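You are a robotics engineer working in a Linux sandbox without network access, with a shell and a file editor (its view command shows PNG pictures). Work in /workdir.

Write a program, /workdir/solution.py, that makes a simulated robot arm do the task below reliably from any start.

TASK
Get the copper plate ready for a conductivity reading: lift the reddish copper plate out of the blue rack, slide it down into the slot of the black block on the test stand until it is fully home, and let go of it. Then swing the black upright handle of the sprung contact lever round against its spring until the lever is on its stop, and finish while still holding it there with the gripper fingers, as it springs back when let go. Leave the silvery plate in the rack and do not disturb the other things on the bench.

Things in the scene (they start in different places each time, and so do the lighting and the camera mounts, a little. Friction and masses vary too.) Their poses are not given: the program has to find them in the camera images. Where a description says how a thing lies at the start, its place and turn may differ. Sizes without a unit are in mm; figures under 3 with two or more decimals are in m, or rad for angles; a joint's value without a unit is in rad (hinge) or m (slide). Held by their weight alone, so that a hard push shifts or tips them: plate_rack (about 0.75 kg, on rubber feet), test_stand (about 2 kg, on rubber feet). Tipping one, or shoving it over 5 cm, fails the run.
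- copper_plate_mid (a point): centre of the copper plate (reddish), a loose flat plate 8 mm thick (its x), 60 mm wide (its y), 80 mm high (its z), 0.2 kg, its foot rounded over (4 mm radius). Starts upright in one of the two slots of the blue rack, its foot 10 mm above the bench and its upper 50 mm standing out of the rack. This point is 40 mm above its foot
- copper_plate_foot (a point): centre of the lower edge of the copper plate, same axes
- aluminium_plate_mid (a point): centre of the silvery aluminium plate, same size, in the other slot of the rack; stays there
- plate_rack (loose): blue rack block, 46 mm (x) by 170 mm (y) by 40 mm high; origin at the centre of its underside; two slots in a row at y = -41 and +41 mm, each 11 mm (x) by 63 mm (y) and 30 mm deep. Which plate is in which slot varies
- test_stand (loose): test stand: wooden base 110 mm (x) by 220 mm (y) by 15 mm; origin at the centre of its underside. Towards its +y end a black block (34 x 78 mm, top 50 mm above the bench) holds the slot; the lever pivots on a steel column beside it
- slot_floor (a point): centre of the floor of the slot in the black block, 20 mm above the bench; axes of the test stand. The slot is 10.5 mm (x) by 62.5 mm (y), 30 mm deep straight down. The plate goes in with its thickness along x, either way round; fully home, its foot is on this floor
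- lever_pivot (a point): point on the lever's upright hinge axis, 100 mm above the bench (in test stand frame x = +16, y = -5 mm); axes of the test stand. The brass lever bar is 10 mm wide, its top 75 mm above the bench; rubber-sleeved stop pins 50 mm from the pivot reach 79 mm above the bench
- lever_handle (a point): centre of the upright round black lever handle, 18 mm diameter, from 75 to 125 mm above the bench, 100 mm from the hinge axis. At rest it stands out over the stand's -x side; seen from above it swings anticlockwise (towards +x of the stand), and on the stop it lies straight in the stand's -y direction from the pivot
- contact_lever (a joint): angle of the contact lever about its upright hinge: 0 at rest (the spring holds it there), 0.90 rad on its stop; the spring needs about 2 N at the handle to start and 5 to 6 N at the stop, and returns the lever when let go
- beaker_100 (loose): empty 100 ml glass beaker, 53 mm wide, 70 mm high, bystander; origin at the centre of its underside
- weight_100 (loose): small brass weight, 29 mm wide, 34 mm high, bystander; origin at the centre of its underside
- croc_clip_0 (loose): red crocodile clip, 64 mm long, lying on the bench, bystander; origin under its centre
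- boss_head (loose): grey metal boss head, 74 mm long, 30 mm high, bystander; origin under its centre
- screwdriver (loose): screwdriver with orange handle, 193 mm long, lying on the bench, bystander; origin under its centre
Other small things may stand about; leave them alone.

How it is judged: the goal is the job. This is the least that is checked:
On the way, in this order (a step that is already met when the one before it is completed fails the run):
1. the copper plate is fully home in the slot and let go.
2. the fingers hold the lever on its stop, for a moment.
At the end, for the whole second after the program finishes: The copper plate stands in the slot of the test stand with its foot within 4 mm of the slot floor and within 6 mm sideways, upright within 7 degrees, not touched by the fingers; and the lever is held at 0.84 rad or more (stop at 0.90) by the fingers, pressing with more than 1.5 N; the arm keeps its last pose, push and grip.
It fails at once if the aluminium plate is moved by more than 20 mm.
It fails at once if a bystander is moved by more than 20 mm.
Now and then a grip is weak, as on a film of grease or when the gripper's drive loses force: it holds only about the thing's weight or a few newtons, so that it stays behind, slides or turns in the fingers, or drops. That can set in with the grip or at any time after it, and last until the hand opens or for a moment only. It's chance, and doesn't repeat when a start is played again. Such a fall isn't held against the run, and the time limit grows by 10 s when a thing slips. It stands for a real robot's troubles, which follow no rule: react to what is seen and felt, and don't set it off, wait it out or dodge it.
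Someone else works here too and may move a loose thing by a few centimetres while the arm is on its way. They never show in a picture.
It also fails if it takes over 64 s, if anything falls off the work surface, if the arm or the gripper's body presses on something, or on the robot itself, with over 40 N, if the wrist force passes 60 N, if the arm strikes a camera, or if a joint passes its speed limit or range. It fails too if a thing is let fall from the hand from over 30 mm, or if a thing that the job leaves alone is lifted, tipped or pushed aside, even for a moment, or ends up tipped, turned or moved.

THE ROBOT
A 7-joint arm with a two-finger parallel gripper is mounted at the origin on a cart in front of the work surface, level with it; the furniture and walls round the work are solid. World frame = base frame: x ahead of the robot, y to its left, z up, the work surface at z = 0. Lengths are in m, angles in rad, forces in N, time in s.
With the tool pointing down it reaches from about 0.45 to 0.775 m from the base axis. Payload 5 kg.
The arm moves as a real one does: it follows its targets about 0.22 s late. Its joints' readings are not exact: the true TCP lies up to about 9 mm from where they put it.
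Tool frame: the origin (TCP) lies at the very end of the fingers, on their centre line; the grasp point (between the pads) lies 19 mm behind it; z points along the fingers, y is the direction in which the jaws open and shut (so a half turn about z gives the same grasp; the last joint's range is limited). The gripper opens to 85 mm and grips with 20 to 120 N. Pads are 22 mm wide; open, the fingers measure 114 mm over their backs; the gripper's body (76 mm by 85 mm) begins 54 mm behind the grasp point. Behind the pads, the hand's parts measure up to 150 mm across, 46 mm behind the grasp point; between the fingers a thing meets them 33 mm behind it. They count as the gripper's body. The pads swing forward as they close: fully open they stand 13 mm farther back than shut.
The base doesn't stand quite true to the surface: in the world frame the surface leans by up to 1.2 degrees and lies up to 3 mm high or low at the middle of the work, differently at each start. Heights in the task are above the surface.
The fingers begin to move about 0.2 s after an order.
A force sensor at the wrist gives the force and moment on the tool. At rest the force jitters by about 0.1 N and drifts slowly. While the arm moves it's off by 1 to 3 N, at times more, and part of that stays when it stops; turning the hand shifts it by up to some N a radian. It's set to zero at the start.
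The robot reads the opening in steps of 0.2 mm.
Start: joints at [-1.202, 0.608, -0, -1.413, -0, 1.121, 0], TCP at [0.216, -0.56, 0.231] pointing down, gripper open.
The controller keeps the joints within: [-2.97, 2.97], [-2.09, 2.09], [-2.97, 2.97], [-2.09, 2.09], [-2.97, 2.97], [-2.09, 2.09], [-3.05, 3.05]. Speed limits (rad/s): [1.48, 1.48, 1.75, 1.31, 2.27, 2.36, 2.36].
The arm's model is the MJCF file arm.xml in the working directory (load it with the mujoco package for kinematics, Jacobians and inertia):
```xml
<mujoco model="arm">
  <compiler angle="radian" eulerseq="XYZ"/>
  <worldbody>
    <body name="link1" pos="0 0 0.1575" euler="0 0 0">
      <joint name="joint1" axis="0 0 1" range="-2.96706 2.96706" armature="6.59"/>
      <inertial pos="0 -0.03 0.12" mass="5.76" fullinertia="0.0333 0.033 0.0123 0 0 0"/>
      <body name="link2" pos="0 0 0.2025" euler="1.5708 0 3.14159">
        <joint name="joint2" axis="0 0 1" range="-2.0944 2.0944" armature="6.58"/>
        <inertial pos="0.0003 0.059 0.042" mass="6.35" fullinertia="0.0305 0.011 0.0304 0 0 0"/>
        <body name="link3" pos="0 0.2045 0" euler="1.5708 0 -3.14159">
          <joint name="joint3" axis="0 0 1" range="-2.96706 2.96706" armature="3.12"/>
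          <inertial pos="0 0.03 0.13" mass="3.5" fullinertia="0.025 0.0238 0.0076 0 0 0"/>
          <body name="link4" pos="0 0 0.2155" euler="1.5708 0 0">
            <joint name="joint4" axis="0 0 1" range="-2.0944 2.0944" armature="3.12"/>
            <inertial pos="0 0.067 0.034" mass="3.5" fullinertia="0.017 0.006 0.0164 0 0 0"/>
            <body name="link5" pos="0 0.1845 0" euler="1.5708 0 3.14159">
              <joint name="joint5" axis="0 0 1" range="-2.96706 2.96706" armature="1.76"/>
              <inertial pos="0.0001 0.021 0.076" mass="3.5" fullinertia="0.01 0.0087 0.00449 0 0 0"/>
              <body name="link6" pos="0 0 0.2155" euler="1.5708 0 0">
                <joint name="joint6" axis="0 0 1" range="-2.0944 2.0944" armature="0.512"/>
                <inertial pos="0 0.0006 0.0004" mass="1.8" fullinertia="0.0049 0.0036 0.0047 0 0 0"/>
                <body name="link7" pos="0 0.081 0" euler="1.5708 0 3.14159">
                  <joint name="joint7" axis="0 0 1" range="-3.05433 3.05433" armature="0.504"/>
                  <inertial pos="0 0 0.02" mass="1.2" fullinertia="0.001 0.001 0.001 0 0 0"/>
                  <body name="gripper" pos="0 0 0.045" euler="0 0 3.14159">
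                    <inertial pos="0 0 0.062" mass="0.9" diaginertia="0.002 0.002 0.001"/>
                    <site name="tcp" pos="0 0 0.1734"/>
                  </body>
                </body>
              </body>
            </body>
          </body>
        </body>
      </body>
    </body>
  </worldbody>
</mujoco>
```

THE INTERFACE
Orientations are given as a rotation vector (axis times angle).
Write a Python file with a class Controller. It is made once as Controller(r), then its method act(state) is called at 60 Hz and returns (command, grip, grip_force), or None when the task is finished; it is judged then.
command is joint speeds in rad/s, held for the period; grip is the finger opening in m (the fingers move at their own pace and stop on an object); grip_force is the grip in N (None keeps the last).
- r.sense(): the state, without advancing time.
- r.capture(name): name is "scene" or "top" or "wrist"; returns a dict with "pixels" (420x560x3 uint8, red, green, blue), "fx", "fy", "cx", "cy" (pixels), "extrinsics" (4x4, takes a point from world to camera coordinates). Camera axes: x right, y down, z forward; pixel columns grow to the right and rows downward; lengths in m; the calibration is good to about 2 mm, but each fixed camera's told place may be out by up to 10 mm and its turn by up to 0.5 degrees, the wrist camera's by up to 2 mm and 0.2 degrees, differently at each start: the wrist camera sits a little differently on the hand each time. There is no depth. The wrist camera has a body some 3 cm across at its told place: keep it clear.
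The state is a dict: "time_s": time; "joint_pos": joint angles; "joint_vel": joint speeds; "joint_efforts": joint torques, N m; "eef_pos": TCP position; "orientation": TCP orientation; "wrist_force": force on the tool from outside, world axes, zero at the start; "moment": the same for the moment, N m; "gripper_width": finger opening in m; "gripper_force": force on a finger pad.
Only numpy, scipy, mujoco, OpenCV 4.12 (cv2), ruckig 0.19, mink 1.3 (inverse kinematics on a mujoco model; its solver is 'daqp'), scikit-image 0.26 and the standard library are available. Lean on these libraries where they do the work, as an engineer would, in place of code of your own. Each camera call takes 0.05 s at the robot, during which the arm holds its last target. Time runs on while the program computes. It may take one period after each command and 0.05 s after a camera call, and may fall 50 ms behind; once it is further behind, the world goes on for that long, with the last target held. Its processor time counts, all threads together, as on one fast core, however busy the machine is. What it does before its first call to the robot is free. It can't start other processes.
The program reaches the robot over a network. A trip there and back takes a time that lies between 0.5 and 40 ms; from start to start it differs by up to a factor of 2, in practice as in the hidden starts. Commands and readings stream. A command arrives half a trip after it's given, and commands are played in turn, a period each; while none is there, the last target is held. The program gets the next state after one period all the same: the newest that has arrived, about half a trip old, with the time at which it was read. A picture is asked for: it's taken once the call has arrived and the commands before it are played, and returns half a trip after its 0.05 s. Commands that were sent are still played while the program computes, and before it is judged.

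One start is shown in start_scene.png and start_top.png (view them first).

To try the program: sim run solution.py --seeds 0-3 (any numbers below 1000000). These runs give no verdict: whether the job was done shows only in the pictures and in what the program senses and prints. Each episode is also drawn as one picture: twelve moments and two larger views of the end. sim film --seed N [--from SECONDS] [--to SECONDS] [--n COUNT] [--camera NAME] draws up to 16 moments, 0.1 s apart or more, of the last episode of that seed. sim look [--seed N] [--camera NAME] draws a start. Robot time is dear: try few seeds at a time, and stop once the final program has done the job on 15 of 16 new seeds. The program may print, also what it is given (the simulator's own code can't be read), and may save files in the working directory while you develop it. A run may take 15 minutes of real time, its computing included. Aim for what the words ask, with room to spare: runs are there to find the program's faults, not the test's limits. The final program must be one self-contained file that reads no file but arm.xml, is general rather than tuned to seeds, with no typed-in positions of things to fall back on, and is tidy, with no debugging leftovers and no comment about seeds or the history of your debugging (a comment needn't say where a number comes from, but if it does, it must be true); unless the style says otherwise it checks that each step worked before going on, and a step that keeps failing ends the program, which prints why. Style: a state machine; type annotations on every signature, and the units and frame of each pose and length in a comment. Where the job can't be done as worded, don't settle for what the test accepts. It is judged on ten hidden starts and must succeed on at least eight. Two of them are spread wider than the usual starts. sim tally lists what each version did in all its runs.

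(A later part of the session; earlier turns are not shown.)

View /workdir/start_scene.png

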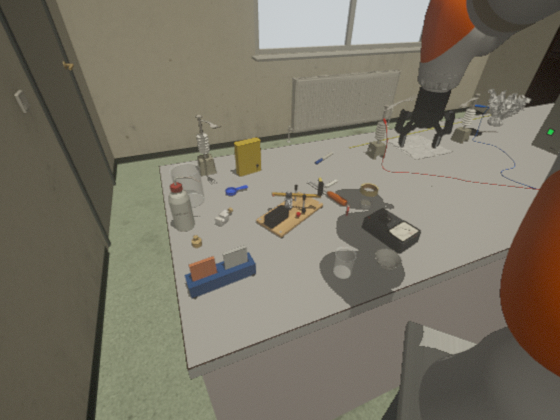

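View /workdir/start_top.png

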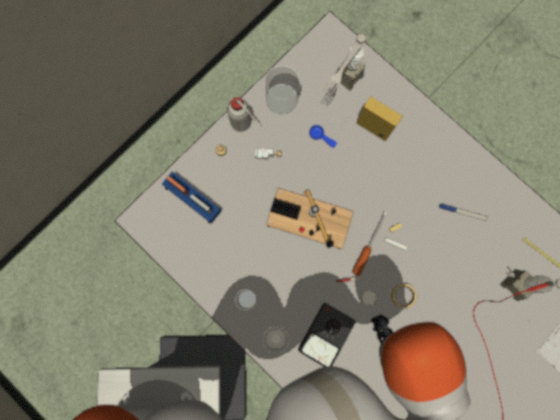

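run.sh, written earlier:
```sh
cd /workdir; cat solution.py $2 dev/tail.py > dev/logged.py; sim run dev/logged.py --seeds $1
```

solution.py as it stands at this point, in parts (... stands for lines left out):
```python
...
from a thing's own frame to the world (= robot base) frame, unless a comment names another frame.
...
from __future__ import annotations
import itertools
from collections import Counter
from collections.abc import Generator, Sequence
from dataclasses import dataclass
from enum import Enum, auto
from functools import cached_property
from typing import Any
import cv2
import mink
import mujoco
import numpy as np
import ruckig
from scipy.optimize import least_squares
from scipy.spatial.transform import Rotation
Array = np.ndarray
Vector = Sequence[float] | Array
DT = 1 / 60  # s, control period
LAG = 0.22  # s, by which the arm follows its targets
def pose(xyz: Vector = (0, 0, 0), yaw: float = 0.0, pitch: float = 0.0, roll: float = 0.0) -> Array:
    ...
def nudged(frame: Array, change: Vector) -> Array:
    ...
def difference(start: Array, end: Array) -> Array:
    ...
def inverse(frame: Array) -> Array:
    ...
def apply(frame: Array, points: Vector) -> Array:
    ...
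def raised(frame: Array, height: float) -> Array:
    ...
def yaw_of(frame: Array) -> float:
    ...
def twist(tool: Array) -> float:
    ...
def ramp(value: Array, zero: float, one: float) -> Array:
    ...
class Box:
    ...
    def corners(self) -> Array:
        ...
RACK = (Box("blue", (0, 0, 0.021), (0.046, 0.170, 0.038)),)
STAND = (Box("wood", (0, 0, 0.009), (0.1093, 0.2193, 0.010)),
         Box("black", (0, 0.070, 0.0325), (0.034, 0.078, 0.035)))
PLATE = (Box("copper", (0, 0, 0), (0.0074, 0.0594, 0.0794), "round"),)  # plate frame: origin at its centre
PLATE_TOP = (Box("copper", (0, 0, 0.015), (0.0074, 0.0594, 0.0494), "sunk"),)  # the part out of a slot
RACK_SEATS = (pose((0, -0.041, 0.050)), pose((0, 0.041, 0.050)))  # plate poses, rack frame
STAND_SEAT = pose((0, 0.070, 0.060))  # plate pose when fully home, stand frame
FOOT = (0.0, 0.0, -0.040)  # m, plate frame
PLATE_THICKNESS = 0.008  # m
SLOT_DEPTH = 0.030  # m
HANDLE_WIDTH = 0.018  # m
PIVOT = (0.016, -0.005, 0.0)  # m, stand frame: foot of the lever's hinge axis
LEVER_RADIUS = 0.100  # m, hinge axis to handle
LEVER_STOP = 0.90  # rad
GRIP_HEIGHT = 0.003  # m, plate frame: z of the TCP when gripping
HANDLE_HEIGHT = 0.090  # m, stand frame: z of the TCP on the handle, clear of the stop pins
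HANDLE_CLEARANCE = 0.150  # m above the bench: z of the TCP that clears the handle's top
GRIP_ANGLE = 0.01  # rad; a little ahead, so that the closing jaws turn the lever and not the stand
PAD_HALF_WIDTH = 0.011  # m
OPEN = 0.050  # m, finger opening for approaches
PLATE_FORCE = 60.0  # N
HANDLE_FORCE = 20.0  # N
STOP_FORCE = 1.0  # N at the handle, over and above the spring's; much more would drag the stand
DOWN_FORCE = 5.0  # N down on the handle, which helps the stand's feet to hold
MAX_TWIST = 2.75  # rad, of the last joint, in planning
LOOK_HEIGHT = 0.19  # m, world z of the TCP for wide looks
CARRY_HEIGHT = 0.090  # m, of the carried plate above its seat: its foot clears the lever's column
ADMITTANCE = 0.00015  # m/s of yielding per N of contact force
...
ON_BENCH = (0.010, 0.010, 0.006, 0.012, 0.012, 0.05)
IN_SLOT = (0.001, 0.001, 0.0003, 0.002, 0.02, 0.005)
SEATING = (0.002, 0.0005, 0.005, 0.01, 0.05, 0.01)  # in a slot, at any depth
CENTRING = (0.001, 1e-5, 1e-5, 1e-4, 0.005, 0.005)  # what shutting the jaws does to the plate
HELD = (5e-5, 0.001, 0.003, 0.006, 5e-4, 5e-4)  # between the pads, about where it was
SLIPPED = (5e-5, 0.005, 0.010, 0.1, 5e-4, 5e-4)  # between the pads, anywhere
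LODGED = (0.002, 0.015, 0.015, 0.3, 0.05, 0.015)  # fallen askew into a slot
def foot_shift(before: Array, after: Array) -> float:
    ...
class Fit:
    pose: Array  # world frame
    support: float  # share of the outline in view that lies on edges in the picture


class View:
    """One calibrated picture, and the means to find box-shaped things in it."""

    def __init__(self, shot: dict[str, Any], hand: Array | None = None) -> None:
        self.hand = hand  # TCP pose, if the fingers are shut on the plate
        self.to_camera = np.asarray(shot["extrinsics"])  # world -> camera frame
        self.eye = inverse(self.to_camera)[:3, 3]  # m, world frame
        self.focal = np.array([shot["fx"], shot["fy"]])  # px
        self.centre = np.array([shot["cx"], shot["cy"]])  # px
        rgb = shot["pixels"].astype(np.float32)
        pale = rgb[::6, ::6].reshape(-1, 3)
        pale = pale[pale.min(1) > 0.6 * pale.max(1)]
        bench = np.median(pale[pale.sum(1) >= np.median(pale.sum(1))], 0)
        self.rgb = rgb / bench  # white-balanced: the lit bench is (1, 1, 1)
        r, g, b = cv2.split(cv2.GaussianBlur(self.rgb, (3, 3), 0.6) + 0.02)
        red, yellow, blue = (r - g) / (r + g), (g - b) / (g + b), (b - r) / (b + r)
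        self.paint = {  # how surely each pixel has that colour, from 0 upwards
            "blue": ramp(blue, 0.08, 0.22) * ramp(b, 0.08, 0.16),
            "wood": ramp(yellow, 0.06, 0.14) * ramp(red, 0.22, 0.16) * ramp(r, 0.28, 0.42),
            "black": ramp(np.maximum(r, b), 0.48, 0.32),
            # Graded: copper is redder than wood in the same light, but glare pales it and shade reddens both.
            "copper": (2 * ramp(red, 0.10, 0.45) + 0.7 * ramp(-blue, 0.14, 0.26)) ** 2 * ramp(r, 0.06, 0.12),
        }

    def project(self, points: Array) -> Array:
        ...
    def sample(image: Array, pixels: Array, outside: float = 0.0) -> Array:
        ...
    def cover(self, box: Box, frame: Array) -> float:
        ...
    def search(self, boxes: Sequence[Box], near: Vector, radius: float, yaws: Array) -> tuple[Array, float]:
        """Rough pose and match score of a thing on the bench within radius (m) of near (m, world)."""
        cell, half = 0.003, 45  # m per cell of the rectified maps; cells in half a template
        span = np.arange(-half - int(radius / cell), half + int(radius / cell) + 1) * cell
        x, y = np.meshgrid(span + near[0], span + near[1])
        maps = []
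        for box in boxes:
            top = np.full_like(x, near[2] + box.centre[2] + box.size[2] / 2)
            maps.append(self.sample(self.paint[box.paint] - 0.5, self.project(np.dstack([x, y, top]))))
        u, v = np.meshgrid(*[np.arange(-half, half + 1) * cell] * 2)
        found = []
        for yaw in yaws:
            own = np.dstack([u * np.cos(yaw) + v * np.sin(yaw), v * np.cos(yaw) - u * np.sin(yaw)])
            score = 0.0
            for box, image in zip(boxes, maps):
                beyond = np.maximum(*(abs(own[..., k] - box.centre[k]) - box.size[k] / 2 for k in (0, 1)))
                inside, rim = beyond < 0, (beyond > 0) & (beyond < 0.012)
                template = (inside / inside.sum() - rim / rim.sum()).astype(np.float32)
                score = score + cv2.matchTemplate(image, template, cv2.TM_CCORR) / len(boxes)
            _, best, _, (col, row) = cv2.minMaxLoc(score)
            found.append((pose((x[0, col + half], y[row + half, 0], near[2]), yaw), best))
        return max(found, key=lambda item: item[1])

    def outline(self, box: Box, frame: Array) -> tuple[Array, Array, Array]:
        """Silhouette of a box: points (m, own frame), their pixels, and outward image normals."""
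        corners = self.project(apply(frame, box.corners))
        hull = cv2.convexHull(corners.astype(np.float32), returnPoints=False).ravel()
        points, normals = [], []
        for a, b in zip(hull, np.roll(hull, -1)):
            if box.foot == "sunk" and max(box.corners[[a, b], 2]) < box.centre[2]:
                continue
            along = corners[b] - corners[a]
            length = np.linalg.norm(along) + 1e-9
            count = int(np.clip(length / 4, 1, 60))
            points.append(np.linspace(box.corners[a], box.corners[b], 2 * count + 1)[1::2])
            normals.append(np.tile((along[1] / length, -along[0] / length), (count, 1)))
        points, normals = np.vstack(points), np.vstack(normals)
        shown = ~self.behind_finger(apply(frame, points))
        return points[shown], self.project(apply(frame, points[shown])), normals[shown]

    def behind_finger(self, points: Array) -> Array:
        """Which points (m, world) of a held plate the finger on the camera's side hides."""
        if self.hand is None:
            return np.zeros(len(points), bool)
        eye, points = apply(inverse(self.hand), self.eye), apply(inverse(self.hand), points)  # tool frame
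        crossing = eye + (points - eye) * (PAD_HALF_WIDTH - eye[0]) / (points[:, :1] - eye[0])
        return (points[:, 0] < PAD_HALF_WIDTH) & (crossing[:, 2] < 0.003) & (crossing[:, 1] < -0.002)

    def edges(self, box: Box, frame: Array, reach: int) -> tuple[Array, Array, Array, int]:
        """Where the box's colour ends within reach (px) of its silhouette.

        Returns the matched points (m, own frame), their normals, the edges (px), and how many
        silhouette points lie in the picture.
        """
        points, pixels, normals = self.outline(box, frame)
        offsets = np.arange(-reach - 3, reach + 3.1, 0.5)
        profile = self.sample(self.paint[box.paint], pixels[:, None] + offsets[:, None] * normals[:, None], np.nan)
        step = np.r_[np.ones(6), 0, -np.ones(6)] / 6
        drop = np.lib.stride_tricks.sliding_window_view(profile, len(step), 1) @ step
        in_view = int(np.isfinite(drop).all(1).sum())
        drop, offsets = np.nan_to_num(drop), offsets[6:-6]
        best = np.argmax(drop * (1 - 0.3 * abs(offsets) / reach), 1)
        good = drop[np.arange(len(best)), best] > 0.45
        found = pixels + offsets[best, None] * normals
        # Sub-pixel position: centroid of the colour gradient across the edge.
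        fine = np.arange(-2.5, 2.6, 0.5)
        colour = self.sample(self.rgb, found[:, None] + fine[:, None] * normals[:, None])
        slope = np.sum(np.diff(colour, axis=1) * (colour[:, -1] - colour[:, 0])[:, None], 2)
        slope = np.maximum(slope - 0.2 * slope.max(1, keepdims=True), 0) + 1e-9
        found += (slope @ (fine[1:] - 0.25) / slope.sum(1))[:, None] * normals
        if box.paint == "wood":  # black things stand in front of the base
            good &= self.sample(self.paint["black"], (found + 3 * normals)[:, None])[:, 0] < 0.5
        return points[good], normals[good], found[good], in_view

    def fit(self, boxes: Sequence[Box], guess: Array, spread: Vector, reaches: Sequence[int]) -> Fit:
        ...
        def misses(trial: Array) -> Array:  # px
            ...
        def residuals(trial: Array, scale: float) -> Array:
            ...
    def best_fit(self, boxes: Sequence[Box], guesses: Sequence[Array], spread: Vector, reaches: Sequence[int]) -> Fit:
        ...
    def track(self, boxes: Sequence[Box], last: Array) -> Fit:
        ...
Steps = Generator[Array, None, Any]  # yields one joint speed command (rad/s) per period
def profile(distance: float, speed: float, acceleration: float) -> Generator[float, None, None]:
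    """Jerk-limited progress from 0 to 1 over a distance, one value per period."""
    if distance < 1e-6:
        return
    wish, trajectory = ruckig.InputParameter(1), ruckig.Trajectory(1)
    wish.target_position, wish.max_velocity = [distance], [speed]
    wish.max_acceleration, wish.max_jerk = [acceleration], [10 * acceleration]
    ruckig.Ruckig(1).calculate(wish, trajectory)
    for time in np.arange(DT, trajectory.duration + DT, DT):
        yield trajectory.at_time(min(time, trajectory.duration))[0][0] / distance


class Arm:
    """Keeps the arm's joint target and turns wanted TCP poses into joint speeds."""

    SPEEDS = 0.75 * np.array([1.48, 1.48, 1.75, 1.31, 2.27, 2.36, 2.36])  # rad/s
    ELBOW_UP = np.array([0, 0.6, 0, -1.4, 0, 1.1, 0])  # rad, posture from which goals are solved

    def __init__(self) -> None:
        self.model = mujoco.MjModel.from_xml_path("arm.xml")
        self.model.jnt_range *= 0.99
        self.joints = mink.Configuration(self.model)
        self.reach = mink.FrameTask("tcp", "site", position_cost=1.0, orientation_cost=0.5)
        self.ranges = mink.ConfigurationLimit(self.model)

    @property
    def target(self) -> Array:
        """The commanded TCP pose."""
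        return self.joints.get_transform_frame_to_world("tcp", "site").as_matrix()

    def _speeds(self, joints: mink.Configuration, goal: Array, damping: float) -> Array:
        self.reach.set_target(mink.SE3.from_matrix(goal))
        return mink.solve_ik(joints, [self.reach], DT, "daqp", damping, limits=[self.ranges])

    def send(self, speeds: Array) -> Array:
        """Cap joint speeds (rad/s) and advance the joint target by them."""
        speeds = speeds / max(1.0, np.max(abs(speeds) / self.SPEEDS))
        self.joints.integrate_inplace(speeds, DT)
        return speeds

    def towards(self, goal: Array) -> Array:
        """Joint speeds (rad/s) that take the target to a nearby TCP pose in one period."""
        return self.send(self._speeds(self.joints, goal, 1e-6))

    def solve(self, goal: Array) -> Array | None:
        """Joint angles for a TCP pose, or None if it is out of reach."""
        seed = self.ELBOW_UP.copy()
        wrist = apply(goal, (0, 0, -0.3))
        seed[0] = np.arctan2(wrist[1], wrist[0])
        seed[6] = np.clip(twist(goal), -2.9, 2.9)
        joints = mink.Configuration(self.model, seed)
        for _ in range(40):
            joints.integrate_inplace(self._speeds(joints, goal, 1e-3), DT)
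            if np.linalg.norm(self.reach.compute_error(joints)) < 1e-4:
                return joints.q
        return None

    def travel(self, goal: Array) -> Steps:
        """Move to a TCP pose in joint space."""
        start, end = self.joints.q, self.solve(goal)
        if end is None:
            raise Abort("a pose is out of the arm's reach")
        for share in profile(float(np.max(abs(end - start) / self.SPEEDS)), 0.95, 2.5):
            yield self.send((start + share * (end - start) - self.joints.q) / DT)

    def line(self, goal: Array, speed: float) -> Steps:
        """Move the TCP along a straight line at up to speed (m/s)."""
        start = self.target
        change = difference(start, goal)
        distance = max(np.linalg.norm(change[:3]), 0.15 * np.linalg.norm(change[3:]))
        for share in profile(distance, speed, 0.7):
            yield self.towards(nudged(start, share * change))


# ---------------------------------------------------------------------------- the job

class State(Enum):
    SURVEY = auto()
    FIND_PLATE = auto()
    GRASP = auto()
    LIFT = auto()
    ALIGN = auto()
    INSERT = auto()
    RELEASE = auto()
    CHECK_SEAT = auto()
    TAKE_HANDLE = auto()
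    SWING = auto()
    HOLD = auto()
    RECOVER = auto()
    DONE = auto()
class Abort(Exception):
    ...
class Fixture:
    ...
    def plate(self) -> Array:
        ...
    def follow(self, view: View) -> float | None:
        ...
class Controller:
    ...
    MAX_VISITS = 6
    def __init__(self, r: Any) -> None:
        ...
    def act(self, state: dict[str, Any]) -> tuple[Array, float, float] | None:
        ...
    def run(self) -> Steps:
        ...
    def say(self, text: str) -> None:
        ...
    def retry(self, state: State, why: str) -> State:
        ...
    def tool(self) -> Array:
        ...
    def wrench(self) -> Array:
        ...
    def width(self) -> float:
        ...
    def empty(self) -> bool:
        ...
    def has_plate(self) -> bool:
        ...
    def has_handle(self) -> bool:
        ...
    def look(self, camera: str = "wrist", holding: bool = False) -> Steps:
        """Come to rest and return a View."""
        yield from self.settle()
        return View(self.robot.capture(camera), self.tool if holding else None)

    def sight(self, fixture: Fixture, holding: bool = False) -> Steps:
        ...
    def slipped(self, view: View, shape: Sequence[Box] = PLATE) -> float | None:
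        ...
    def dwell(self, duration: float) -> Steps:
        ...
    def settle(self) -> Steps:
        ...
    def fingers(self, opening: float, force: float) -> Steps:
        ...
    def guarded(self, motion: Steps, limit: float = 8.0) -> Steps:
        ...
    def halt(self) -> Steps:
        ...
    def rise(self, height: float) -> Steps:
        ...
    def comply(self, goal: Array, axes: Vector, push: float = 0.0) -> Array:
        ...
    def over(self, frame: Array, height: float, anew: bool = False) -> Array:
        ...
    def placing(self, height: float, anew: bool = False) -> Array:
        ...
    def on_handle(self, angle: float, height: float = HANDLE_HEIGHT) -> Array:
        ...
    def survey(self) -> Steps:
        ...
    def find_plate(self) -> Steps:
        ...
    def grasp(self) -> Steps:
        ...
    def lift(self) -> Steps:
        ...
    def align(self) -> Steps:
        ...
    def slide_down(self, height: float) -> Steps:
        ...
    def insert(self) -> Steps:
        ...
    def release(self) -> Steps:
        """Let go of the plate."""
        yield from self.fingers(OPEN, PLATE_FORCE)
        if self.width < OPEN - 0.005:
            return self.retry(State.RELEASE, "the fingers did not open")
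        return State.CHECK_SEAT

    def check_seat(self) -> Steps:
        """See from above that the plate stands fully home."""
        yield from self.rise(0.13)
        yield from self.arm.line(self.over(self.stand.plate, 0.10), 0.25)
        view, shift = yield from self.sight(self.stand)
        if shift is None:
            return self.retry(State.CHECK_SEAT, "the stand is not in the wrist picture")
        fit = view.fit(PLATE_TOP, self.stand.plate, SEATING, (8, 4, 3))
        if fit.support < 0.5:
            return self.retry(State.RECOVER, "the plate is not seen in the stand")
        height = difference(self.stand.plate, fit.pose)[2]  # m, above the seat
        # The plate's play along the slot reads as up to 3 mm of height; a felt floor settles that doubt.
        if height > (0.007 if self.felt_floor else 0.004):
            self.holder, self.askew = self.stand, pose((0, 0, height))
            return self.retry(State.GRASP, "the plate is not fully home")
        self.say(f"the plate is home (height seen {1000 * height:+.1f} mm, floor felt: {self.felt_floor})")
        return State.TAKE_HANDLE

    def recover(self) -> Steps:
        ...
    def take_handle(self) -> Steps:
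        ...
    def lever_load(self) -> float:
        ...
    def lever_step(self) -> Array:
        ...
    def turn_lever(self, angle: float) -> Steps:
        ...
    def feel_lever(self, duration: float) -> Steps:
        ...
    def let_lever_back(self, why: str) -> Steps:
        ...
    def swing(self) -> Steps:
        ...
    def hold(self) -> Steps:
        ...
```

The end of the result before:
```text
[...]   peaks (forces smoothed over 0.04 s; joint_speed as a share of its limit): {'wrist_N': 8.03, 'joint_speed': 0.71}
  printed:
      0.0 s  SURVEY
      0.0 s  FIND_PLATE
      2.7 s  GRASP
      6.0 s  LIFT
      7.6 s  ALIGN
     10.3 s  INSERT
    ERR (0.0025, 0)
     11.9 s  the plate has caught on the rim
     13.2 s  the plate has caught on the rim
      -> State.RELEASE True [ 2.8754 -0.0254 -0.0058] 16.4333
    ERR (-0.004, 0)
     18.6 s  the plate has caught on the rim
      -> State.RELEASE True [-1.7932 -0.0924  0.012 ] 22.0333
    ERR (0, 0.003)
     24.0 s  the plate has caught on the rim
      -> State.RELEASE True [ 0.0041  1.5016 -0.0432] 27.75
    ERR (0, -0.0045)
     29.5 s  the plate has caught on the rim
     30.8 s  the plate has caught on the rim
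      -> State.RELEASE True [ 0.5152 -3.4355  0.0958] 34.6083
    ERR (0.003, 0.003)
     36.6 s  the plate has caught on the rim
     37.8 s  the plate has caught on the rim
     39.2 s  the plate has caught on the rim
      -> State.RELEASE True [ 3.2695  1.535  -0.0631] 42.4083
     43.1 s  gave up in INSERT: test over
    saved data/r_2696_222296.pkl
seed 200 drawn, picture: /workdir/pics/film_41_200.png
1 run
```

```bash
cd /workdir; python -m pyflakes solution.py; awk 'length>120' solution.py; grep -n 'DBG\|seed' solution.py; sim run solution.py --seeds 300-307 > out4.txt; grep -vE '^ +[0-9.]+ s  [A-Z_]+$|printed|drawn' out4.txt
```

```text
355:        seed = self.ELBOW_UP.copy()
357:        seed[0] = np.arctan2(wrist[1], wrist[0])
358:        seed[6] = np.clip(twist(goal), -2.9, 2.9)
359:        joints = mink.Configuration(self.model, seed)
seed 300: ran (29.93 s, 0.22 s of it while the program computed)
  peaks (forces smoothed over 0.04 s; joint_speed as a share of its limit): {'wrist_N': 10.03, 'joint_speed': 0.71}; upsets: ['test_stand was moved 15 mm at 4.3 s']
     17.0 s  the plate is home (height seen -0.2 mm, floor felt: True)
     28.6 s  lever at 0.890 rad, held with 6.0 N
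     28.6 s  done: the plate is home and the lever is held on its stop
seed 301: stopped at 18.50 s: the program stopped with an error, or used up its computing time (18.5 s, 0.29 s of it while the program computed)
  peaks (forces smoothed over 0.04 s; joint_speed as a share of its limit): {'wrist_N': 3.21, 'joint_speed': 0.71}; upsets: ['test_stand was moved 23 mm at 1.4 s']
    Traceback (most recent call last):
      File "/workdir/solution.py", line 453, in act
        speeds = next(self.program, None)
      File "/workdir/solution.py", line 465, in run
        state = yield from getattr(self, state.name.lower())()
                ^^^^^^^^^^^^^^^^^^^^^^^^^^^^^^^^^^^^^^^^^^^^^^
      File "/workdir/solution.py", line 716, in align
        shift = self.stand.follow(view)
      File "/workdir/solution.py", line 419, in follow
        fit = view.track(self.boxes, self.pose)
      File "/workdir/solution.py", line 301, in track
        return self.best_fit(boxes, (rough, pose(last[:3, 3], yaw_of(last))), ON_BENCH, (12, 6, 3))
               ~~~~~~~~~~~~~^^^^^^^^^^^^^^^^^^^^^^^^^^^^^^^^^^^^^^^^^^^^^^^^^^^^^^^^^^^^^^^^^^^^^^^
      File "/workdir/solution.py", line 296, in best_fit
        return max((self.fit(boxes, guess, spread, reaches) for guess in guesses), key=lambda fit: fit.support)
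      File "/workdir/solution.py", line 296, in <genexpr>
        return max((self.fit(boxes, guess, spread, reaches) for guess in guesses), key=lambda fit: fit.support)
                    ~~~~~~~~^^^^^^^^^^^^^^^^^^^^^^^^^^^^^^^
      File "/workdir/solution.py", line 288, in fit
        *matches, in_view = zip(*(self.edges(box, nudged(guess, change * spread), reach) for box in boxes))
                            ~~~^^^^^^^^^^^^^^^^^^^^^^^^^^^^^^^^^^^^^^^^^^^^^^^^^^^^^^^^^^^^^^^^^^^^^^^^^^^^
      File "/workdir/solution.py", line 288, in <genexpr>
        *matches, in_view = zip(*(self.edges(box, nudged(guess, change * spread), reach) for box in boxes))
                                  ~~~~~~~~~~^^^^^^^^^^^^^^^^^^^^^^^^^^^^^^^^^^^^^^^^^^^^
      File "/workdir/solution.py", line 258, in edges
        profile = self.sample(self.paint[box.paint], pixels[:, None] + offsets[:, None] * normals[:, None], np.nan)
      File "/workdir/solution.py", line 193, in sample
        return cv2.remap(image, pixels.astype(np.float32), None, cv2.INTER_LINEAR,
               ~~~~~~~~~^^^^^^^^^^^^^^^^^^^^^^^^^^^^^^^^^^^^^^^^^^^^^^^^^^^^^^^^^^
    cv2.error: OpenCV(4.12.0) /io/opencv/modules/imgproc/src/imgwarp.cpp:1703: error: (-215:Assertion failed) !_map1.empty() in function 'remap'
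    
      6.8 s  the plate's foot has shifted 3 mm in the hand
      8.3 s  the grip on the plate is weak
seed 302: ran (29.92 s, 0.29 s of it while the program computed)
  peaks (forces smoothed over 0.04 s; joint_speed as a share of its limit): {'wrist_N': 9.55, 'joint_speed': 0.71}; upsets: ['test_stand was moved 35 mm at 1.1 s']
      8.7 s  the plate's foot has shifted 3 mm in the hand
     16.8 s  the plate is home (height seen +0.7 mm, floor felt: True)
     28.6 s  lever at 0.890 rad, held with 6.0 N
     28.6 s  done: the plate is home and the lever is held on its stop
seed 303: ran (28.88 s, 0.21 s of it while the program computed)
  peaks (forces smoothed over 0.04 s; joint_speed as a share of its limit): {'wrist_N': 10.64, 'joint_speed': 0.71}
     16.1 s  the plate is home (height seen +1.0 mm, floor felt: True)
     27.5 s  lever at 0.896 rad, held with 6.6 N
     27.5 s  done: the plate is home and the lever is held on its stop
seed 304: ran (28.95 s, 0.21 s of it while the program computed)
  peaks (forces smoothed over 0.04 s; joint_speed as a share of its limit): {'wrist_N': 11.21, 'joint_speed': 0.71}
     16.5 s  the plate is home (height seen -0.1 mm, floor felt: True)
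     27.6 s  lever at 0.901 rad, held with 6.0 N
     27.6 s  done: the plate is home and the lever is held on its stop
seed 305: ran (28.83 s, 0.17 s of it while the program computed)
  peaks (forces smoothed over 0.04 s; joint_speed as a share of its limit): {'wrist_N': 11.01, 'joint_speed': 0.71}; upsets: ['test_stand was moved 32 mm at 0.9 s']
     16.1 s  the plate is home (height seen +1.4 mm, floor felt: True)
     27.5 s  lever at 0.900 rad, held with 6.5 N
     27.5 s  done: the plate is home and the lever is held on its stop
seed 306: ran (36.88 s, 0.23 s of it while the program computed)
  peaks (forces smoothed over 0.04 s; joint_speed as a share of its limit): {'wrist_N': 9.77, 'joint_speed': 0.71}; upsets: ['test_stand was moved 31 mm at 1.3 s']
      6.6 s  the plate's foot has shifted 13 mm in the hand
      7.4 s  the grip on the plate is weak
     23.8 s  the plate is home (height seen +0.3 mm, floor felt: True)
     35.5 s  lever at 0.900 rad, held with 5.6 N
     35.5 s  done: the plate is home and the lever is held on its stop
seed 307: ran (28.77 s, 0.2 s of it while the program computed)
  peaks (forces smoothed over 0.04 s; joint_speed as a share of its limit): {'wrist_N': 12.22, 'joint_speed': 0.71}
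     16.0 s  the plate is home (height seen +3.4 mm, floor felt: True)
     27.4 s  lever at 0.902 rad, held with 5.9 N
     27.4 s  done: the plate is home and the lever is held on its stop
8 run
```

```bash
cd /workdir; grep -A75 'seed 301: stop' out4.txt | grep -E '^ +[0-9.]+ s ' | head -14; sim film --seed 301 --from 15.5 --to 18.5 --n 8 --camera wrist
```

View /workdir/pics/part_4_301.png

```text
      0.0 s  SURVEY
      0.0 s  FIND_PLATE
      2.7 s  GRASP
      6.0 s  LIFT
      6.8 s  the plate's foot has shifted 3 mm in the hand
      8.3 s  the grip on the plate is weak
      8.3 s  RECOVER
     10.2 s  GRASP
     13.5 s  LIFT
     15.1 s  ALIGN
      0.0 s  SURVEY
      0.0 s  FIND_PLATE
      2.6 s  GRASP
      5.6 s  LIFT
picture: /workdir/pics/part_4_301.png
```

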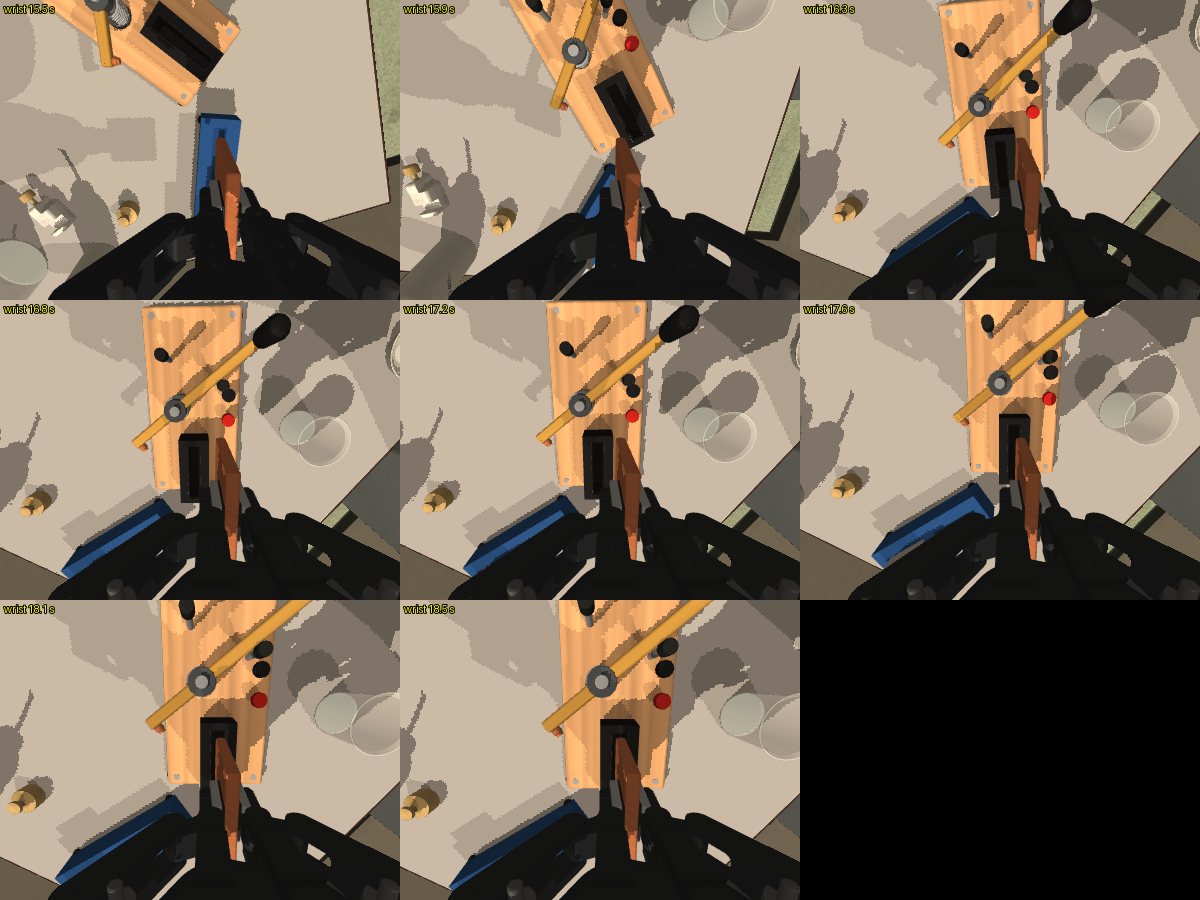

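```bash
cd /workdir; cp solution.py dev/prev.py; python - <<'E'
s=open('solution.py').read()
def rep(a,b):
    global s
    assert s.count(a)==1,(a,s.count(a)); s=s.replace(a,b)
rep('''hand: Array | None = None) -> None:
        self.hand = hand  # TCP pose, if the fingers are shut on the plate
''','''hand: Array | None = None, holding: bool = False) -> None:
        self.hand = hand  # TCP pose, for a picture from the wrist camera
        self.holding = holding  # whether the fingers are shut on the plate
''')
rep('''        maps = []
        for box in boxes:
            top = np.full_like(x, near[2] + box.centre[2] + box.size[2] / 2)
            maps.append(self.sample(self.paint[box.paint] - 0.5, self.project(np.dstack([x, y, top]))))
''','''        maps = []
        for box in boxes:
            evidence = self.paint[box.paint] - 0.5
            if self.hand is not None:  # below the fingertips, black is the hand and tells nothing
                row = int(self.project(apply(self.hand, (PAD_HALF_WIDTH, 0, 0)))[1])
                evidence[row:] *= 1 - self.paint["black"][row:]
            top = np.full_like(x, near[2] + box.centre[2] + box.size[2] / 2)
            maps.append(self.sample(evidence, self.project(np.dstack([x, y, top]))))
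''')
rep('''        points, normals = np.vstack(points), np.vstack(normals)
        shown = ~self.behind_finger(apply(frame, points))
        return points[shown], self.project(apply(frame, points[shown])), normals[shown]
''','''        points = np.vstack(points)
        return points, self.project(apply(frame, points)), np.vstack(normals)
''')
rep('''"""Which points (m, world) of a held plate the finger on the camera's side hides."""
        if self.hand is None:''','''"""Which points (m, world) the finger on the camera's side hides while it is shut on the plate."""
        if not self.holding:''')
rep('''        in_view = int(np.isfinite(drop).all(1).sum())
''','''        shown = ~self.behind_finger(apply(frame, points))
        in_view = int(np.sum(shown & np.isfinite(drop).all(1)))
''')
rep("good = drop[np.arange(len(best)), best] > 0.45","good = shown & (drop[np.arange(len(best)), best] > 0.45)")
rep("self.tool if holding else None)","self.tool if camera == \"wrist\" else None, holding)")
i=s.index("    def solve("); j=s.index("    def travel("); s=s[:i]+s[i:j].replace("seed","guess")+s[j:]
open('solution.py','w').write(s)
E
cat > dev/a14.py <<'E'
import pickle,sys,numpy as np,glob
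sys.path[:0]=['.','dev']; import solution as N, prev as O
from solution import *
rng=np.random.default_rng(0); res={}
def tool(st): return nudged(pose(st['eef_pos']),np.r_[0,0,0,st['orientation']])
for f in sorted(glob.glob('data/r_*.pkl')):
    sh=pickle.load(open(f,'rb'))[0]
    if 'seat' not in sh[0][3]: continue
    for k,(t,c,st,d) in enumerate(sh[:-1][:12]):
        tag=t.split()[0]; hold=abs(st['gripper_width']-.008)<.003
        if tag in('ALIGN','CHECK_SEAT','TAKE_HANDLE','INSERT'): nm,bx,bo='stand',STAND,O.STAND
        elif tag in('FIND_PLATE','GRASP') and not hold and k<3: nm,bx,bo='rack',RACK,O.RACK
        else: continue
        true=sh[k+1][3][nm]; T=tool(st); a=rng.uniform(0,6.28); r=rng.uniform(.02,.05)
        last=pose(true[:3,3]+[r*np.cos(a),r*np.sin(a),rng.uniform(-.008,.003)],yaw_of(true)+rng.uniform(-.25,.25))
        for name,v,b in(('new',View(c,T,hold),bx),('old',O.View(c,T if hold else None),bo)):
            try: fit=v.track(b,last); e=np.linalg.norm(difference(true,fit.pose)[:3]); s=fit.support
            except Exception: e,s=9,0
            res.setdefault((name,tag),[]).append((e,s))
            if name=='new' and (e>.003 or s<.5): print(f,t,round(e*1e3,1),round(s,2))
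for k,v in sorted(res.items()):
    v=np.array(v); print(k,len(v),'lost',int((v[:,1]<.4).sum()),'wrong',int(((v[:,1]>=.4)&(v[:,0]>.003)).sum()))
E
python dev/a14.py
```

```text
data/r_2271_217809.pkl INSERT 14.2 10.8 0.51
('new', 'ALIGN') 40 lost 0 wrong 0
('new', 'CHECK_SEAT') 13 lost 0 wrong 0
('new', 'FIND_PLATE') 22 lost 0 wrong 0
('new', 'GRASP') 21 lost 0 wrong 0
('new', 'INSERT') 11 lost 0 wrong 1
('new', 'TAKE_HANDLE') 13 lost 0 wrong 0
('old', 'ALIGN') 40 lost 0 wrong 0
('old', 'CHECK_SEAT') 13 lost 0 wrong 0
('old', 'FIND_PLATE') 22 lost 0 wrong 0
('old', 'GRASP') 21 lost 0 wrong 0
('old', 'INSERT') 11 lost 0 wrong 1
('old', 'TAKE_HANDLE') 13 lost 0 wrong 0
```

```bash
cd /workdir; bash dev/run.sh 301 | grep -vE '^ +[0-9.]+ s  [A-Z_]+$'; python - <<'E'
import pickle,sys,numpy as np,glob,os
sys.path[:0]=['.','dev']; import prev as O
from solution import *
f=max(glob.glob('data/r_*'),key=os.path.getmtime); sh=pickle.load(open(f,'rb'))[0]
def tool(st): return nudged(pose(st['eef_pos']),np.r_[0,0,0,st['orientation']])
for k,(t,c,st,d) in enumerate(sh[:-1]):
    if t.split()[0] not in('ALIGN','INSERT','CHECK_SEAT','TAKE_HANDLE'): continue
    true=sh[k+1][3]['stand']; last=d['stand']; T=tool(st); y=yaw_of(last)+np.radians(np.arange(-28,29,4))
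    print(t,[(round(np.linalg.norm((r:=v.search(b,last[:3,3],.08,y))[0][:2,3]-true[:2,3])*1e3),round(r[1],2)) for v,b in((View(c,T),STAND),(O.View(c),O.STAND))],round(View(c,T,t[0] in 'AI').track(STAND,last).support,2))
v=View(sh[6][1]); c=sh[6][1]
cv2.imwrite('m1.png',np.hstack([c['pixels'][...,::-1],(np.dstack([v.paint['wood']]*3)*255).astype(np.uint8),(np.dstack([v.paint['black']]*3)*255).astype(np.uint8)]))
E
```

View /workdir/m1.png

```text
seed 301: ran (30.47 s, 0.27 s of it while the program computed)
  peaks (forces smoothed over 0.04 s; joint_speed as a share of its limit): {'wrist_N': 10.14, 'joint_speed': 0.71}; upsets: ['test_stand was moved 23 mm at 1.3 s']
  printed:
     17.4 s  the plate is home (height seen +2.2 mm, floor felt: True)
     29.1 s  lever at 0.905 rad, held with 5.9 N
     29.1 s  done: the plate is home and the lever is held on its stop
    saved data/r_2939_224558.pkl
seed 301 drawn, picture: /workdir/pics/film_50_301.png
1 run
ALIGN 9.4 [(3, 0.42), (3, 0.48)] 0.64
ALIGN 11.0 [(1, 0.32), (69, 0.35)] 0.61
INSERT 15.0 [(7, 0.28), (50, 0.31)] 0.56
CHECK_SEAT 17.4 [(2, 0.37), (2, 0.37)] 0.58
TAKE_HANDLE 19.9 [(4, 0.52), (4, 0.52)] 0.7
```

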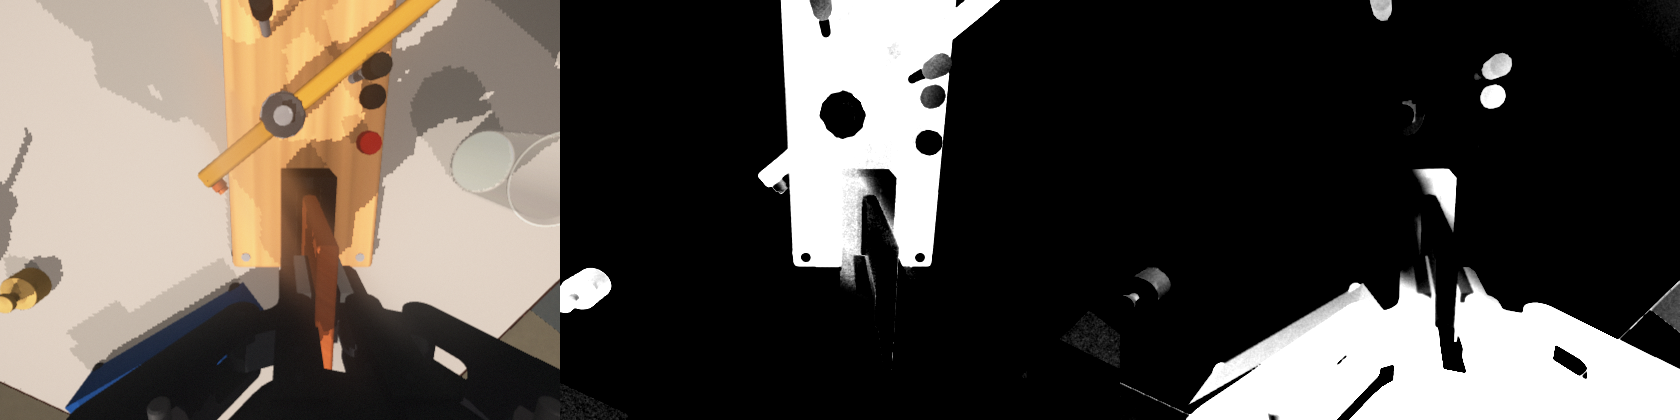

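```bash
cd /workdir; python -m pyflakes solution.py; awk 'length>120' solution.py; md5sum solution.py; sim run solution.py --seeds 400-407 > out5.txt; grep -vE '^ +[0-9.]+ s  [A-Z_]+$|printed|drawn' out5.txt
```

```text
386a4823665eb156ac2b40e11df1e5b9  solution.py
seed 400: ran (29.84 s, 0.22 s of it while the program computed)
  peaks (forces smoothed over 0.04 s; joint_speed as a share of its limit): {'wrist_N': 10.6, 'joint_speed': 0.71}
     16.9 s  the plate is home (height seen -0.2 mm, floor felt: True)
     28.5 s  lever at 0.894 rad, held with 6.3 N
     28.5 s  done: the plate is home and the lever is held on its stop
seed 401: ran (29.27 s, 0.22 s of it while the program computed)
  peaks (forces smoothed over 0.04 s; joint_speed as a share of its limit): {'wrist_N': 10.57, 'joint_speed': 0.71}; upsets: ['test_stand was moved 19 mm at 4.1 s']
     16.7 s  the plate is home (height seen +0.8 mm, floor felt: True)
     27.9 s  lever at 0.893 rad, held with 5.9 N
     27.9 s  done: the plate is home and the lever is held on its stop
seed 402: ran (29.54 s, 0.23 s of it while the program computed)
  peaks (forces smoothed over 0.04 s; joint_speed as a share of its limit): {'wrist_N': 10.61, 'joint_speed': 0.71}; upsets: ['test_stand was moved 20 mm at 1.0 s']
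     16.4 s  the plate is home (height seen +0.7 mm, floor felt: True)
     28.2 s  lever at 0.886 rad, held with 6.0 N
     28.2 s  done: the plate is home and the lever is held on its stop
seed 403: ran (29.47 s, 0.23 s of it while the program computed)
  peaks (forces smoothed over 0.04 s; joint_speed as a share of its limit): {'wrist_N': 9.72, 'joint_speed': 0.71}; upsets: ['test_stand was moved 28 mm at 1.4 s']
     16.5 s  the plate is home (height seen +0.8 mm, floor felt: True)
     28.1 s  lever at 0.899 rad, held with 5.9 N
     28.1 s  done: the plate is home and the lever is held on its stop
seed 404: ran (29.38 s, 0.18 s of it while the program computed)
  peaks (forces smoothed over 0.04 s; joint_speed as a share of its limit): {'wrist_N': 12.66, 'joint_speed': 0.71}; upsets: ['test_stand was moved 27 mm at 3.2 s']
     16.8 s  the plate is home (height seen +1.3 mm, floor felt: True)
     28.0 s  lever at 0.882 rad, held with 6.2 N
     28.0 s  done: the plate is home and the lever is held on its stop
seed 405: ran (29.58 s, 0.19 s of it while the program computed)
  peaks (forces smoothed over 0.04 s; joint_speed as a share of its limit): {'wrist_N': 11.58, 'joint_speed': 0.71}
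     16.8 s  the plate is home (height seen +0.4 mm, floor felt: True)
     28.2 s  lever at 0.888 rad, held with 6.0 N
     28.2 s  done: the plate is home and the lever is held on its stop
seed 406: ran (29.36 s, 0.23 s of it while the program computed)
  peaks (forces smoothed over 0.04 s; joint_speed as a share of its limit): {'wrist_N': 10.17, 'joint_speed': 0.71}
     16.4 s  the plate is home (height seen +0.1 mm, floor felt: True)
     28.0 s  lever at 0.902 rad, held with 6.0 N
     28.0 s  done: the plate is home and the lever is held on its stop
seed 407: ran (29.26 s, 0.21 s of it while the program computed)
  peaks (forces smoothed over 0.04 s; joint_speed as a share of its limit): {'wrist_N': 12.01, 'joint_speed': 0.71}
     16.6 s  the plate is home (height seen +0.7 mm, floor felt: True)
     27.9 s  lever at 0.893 rad, held with 6.4 N
     27.9 s  done: the plate is home and the lever is held on its stop
8 run
```

```bash
cd /workdir; sim run solution.py --seeds 408-415 > out6.txt; grep -vE '^ +[0-9.]+ s  [A-Z_]+$|printed' out6.txt; sim tally
```

```text
seed 408: ran (29.02 s, 0.22 s of it while the program computed)
  peaks (forces smoothed over 0.04 s; joint_speed as a share of its limit): {'wrist_N': 11.07, 'joint_speed': 0.71}; upsets: ['test_stand was moved 26 mm at 1.1 s']
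     16.2 s  the plate is home (height seen +1.3 mm, floor felt: True)
     27.7 s  lever at 0.894 rad, held with 6.2 N
     27.7 s  done: the plate is home and the lever is held on its stop
seed 409: ran (36.47 s, 0.28 s of it while the program computed)
  peaks (forces smoothed over 0.04 s; joint_speed as a share of its limit): {'wrist_N': 10.0, 'joint_speed': 0.71}
      6.2 s  the plate's foot has shifted 13 mm in the hand
      7.0 s  the grip on the plate is weak
     23.4 s  the plate is home (height seen +0.8 mm, floor felt: True)
     35.1 s  lever at 0.890 rad, held with 6.2 N
     35.1 s  done: the plate is home and the lever is held on its stop
seed 410: ran (29.42 s, 0.21 s of it while the program computed)
  peaks (forces smoothed over 0.04 s; joint_speed as a share of its limit): {'wrist_N': 9.49, 'joint_speed': 0.71}
     16.5 s  the plate is home (height seen +0.7 mm, floor felt: True)
     28.1 s  lever at 0.895 rad, held with 6.1 N
     28.1 s  done: the plate is home and the lever is held on its stop
seed 411: ran (29.77 s, 0.2 s of it while the program computed)
  peaks (forces smoothed over 0.04 s; joint_speed as a share of its limit): {'wrist_N': 13.62, 'joint_speed': 0.71}; upsets: ['test_stand was moved 29 mm at 4.1 s']
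     16.7 s  the plate is home (height seen +1.0 mm, floor felt: True)
     28.4 s  lever at 0.886 rad, held with 5.9 N
     28.4 s  done: the plate is home and the lever is held on its stop
seed 412: ran (29.7 s, 0.18 s of it while the program computed)
  peaks (forces smoothed over 0.04 s; joint_speed as a share of its limit): {'wrist_N': 11.04, 'joint_speed': 0.71}
     17.1 s  the plate is home (height seen +0.1 mm, floor felt: True)
     28.4 s  lever at 0.904 rad, held with 6.3 N
     28.4 s  done: the plate is home and the lever is held on its stop
seed 413: ran (29.19 s, 0.19 s of it while the program computed)
  peaks (forces smoothed over 0.04 s; joint_speed as a share of its limit): {'wrist_N': 11.16, 'joint_speed': 0.71}; upsets: ['test_stand was moved 29 mm at 1.3 s']
     16.4 s  the plate is home (height seen +0.9 mm, floor felt: True)
     27.8 s  lever at 0.896 rad, held with 6.2 N
     27.8 s  done: the plate is home and the lever is held on its stop
seed 414: ran (29.86 s, 0.23 s of it while the program computed)
  peaks (forces smoothed over 0.04 s; joint_speed as a share of its limit): {'wrist_N': 10.58, 'joint_speed': 0.71}
     17.0 s  the plate is home (height seen +0.3 mm, floor felt: True)
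     28.5 s  lever at 0.893 rad, held with 5.8 N
     28.5 s  done: the plate is home and the lever is held on its stop
seed 415: ran (29.02 s, 0.23 s of it while the program computed)
  peaks (forces smoothed over 0.04 s; joint_speed as a share of its limit): {'wrist_N': 12.35, 'joint_speed': 0.71}
     16.4 s  the plate is home (height seen +0.7 mm, floor felt: True)
     27.7 s  lever at 0.890 rad, held with 6.1 N
     27.7 s  done: the plate is home and the lever is held on its stop
seed 408 drawn, picture: /workdir/pics/film_66_408.png
seed 409 drawn, picture: /workdir/pics/film_66_409.png
seed 410 drawn, picture: /workdir/pics/film_66_410.png
seed 411 drawn, picture: /workdir/pics/film_66_411.png
seed 412 drawn, picture: /workdir/pics/film_66_412.png
seed 413 drawn, picture: /workdir/pics/film_66_413.png
seed 414 drawn, picture: /workdir/pics/film_66_414.png
seed 415 drawn, picture: /workdir/pics/film_66_415.png
8 run
versions 1-5: 15 runs
version 6, dev/logged.py: 2 runs, on seeds 4,7; peak wrist force 18 N, highest fall 70 mm, largest shift of a thing to be left alone 0 mm
version 7, dev/logged.py: 2 runs, on seeds 5,7; peak wrist force 31 N, highest fall 40 mm, largest shift of a thing to be left alone 0 mm
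version 8, dev/logged.py: 2 runs, on seeds 6,10; peak wrist force 10 N, highest fall 5 mm, largest shift of a thing to be left alone 0 mm
version 9, solution.py: 8 runs, on seeds 100-107; peak wrist force 11 N, highest fall 0 mm, largest shift of a thing to be left alone 0 mm
version 10, dev/logged.py: 1 runs, on seeds 106; peak wrist force 11 N, highest fall 0 mm, largest shift of a thing to be left alone 0 mm
version 11, solution.py: 8 runs, on seeds 200-207; peak wrist force 12 N, highest fall 25 mm, largest shift of a thing to be left alone 0 mm
version 12, dev/logged.py: 1 runs, on seeds 200; peak wrist force 12 N, highest fall 0 mm, largest shift of a thing to be left alone 0 mm
version 13, dev/logged.py: 1 runs, on seeds 200; peak wrist force 9 N, highest fall 0 mm, largest shift of a thing to be left alone 0 mm
version 14, dev/logged.py: 1 runs, on seeds 200; peak wrist force 8 N, highest fall 0 mm, largest shift of a thing to be left alone 0 mm
version 15, solution.py: 8 runs, on seeds 300-307; peak wrist force 12 N, highest fall 2 mm, largest shift of a thing to be left alone 1 mm
version 16, dev/logged.py: 1 runs, on seeds 301; peak wrist force 10 N, highest fall 0 mm, largest shift of a thing to be left alone 0 mm
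version 17, solution.py as it stands: 16 runs, on seeds 400-415; peak wrist force 14 N, highest fall 0 mm, largest shift of a thing to be left alone 1 mm
```

```bash
cd /workdir; python - <<'E'
import cv2,glob,numpy as np
T=[]
for s in range(400,416):
    im=cv2.imread(glob.glob(f'pics/film_*_{s}.png')[0]); e=im[675:]
    T.append(np.hstack([e[:360,190:430],e[70:430,720:1020]]))
T=[cv2.resize(t,None,fx=.85,fy=.85,interpolation=cv2.INTER_AREA) for t in T]
cv2.imwrite('m1.png',np.vstack([np.hstack(T[i:i+4]) for i in range(0,16,4)]))
E
md5sum solution.py; python - <<'E'
import ast
t=ast.parse(open('/workdir/solution.py').read())
print([f.name for f in ast.walk(t) if isinstance(f,ast.FunctionDef) and (f.returns is None or any(a.annotation is None and a.arg!='self' for a in f.args.args))])
E
```

View /workdir/m1.png

```text
386a4823665eb156ac2b40e11df1e5b9  solution.py
[]
```

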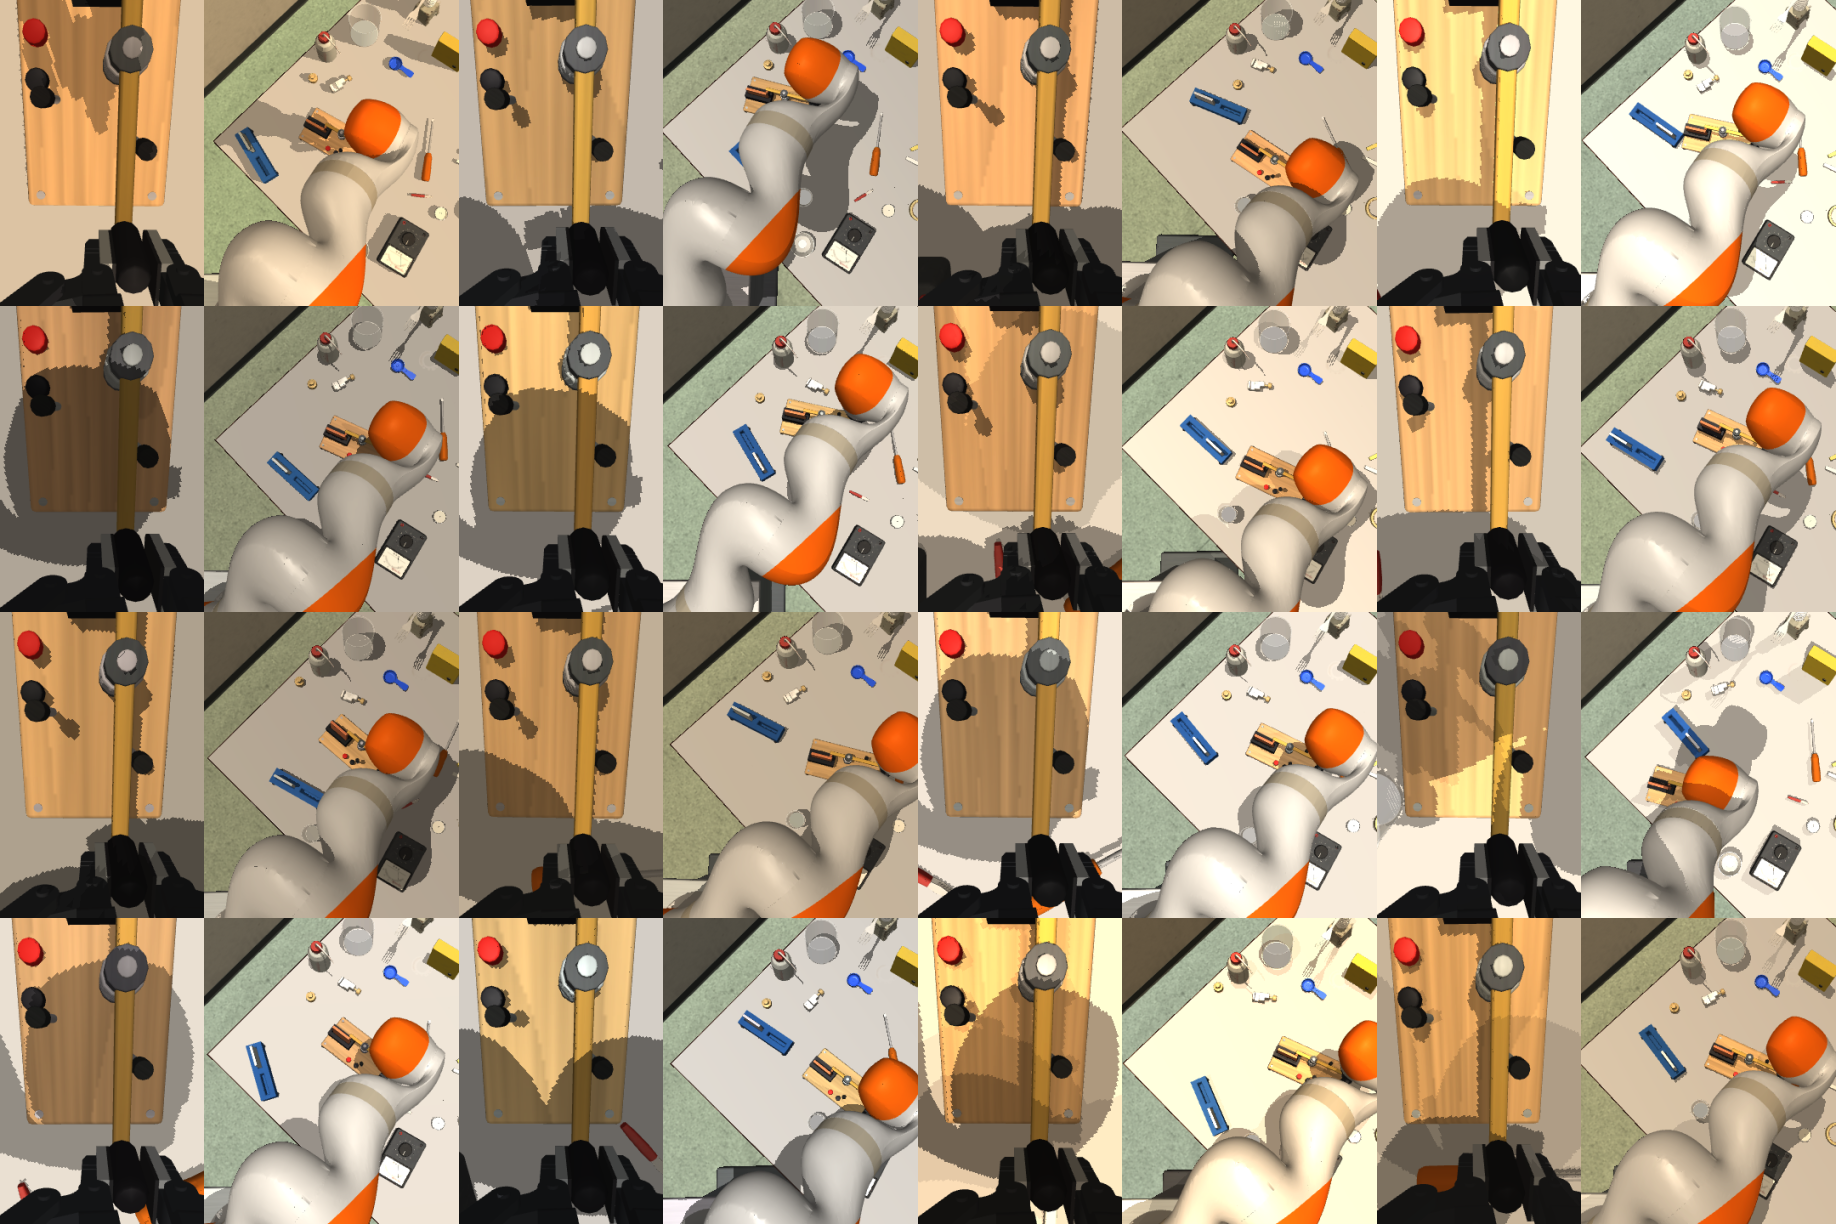

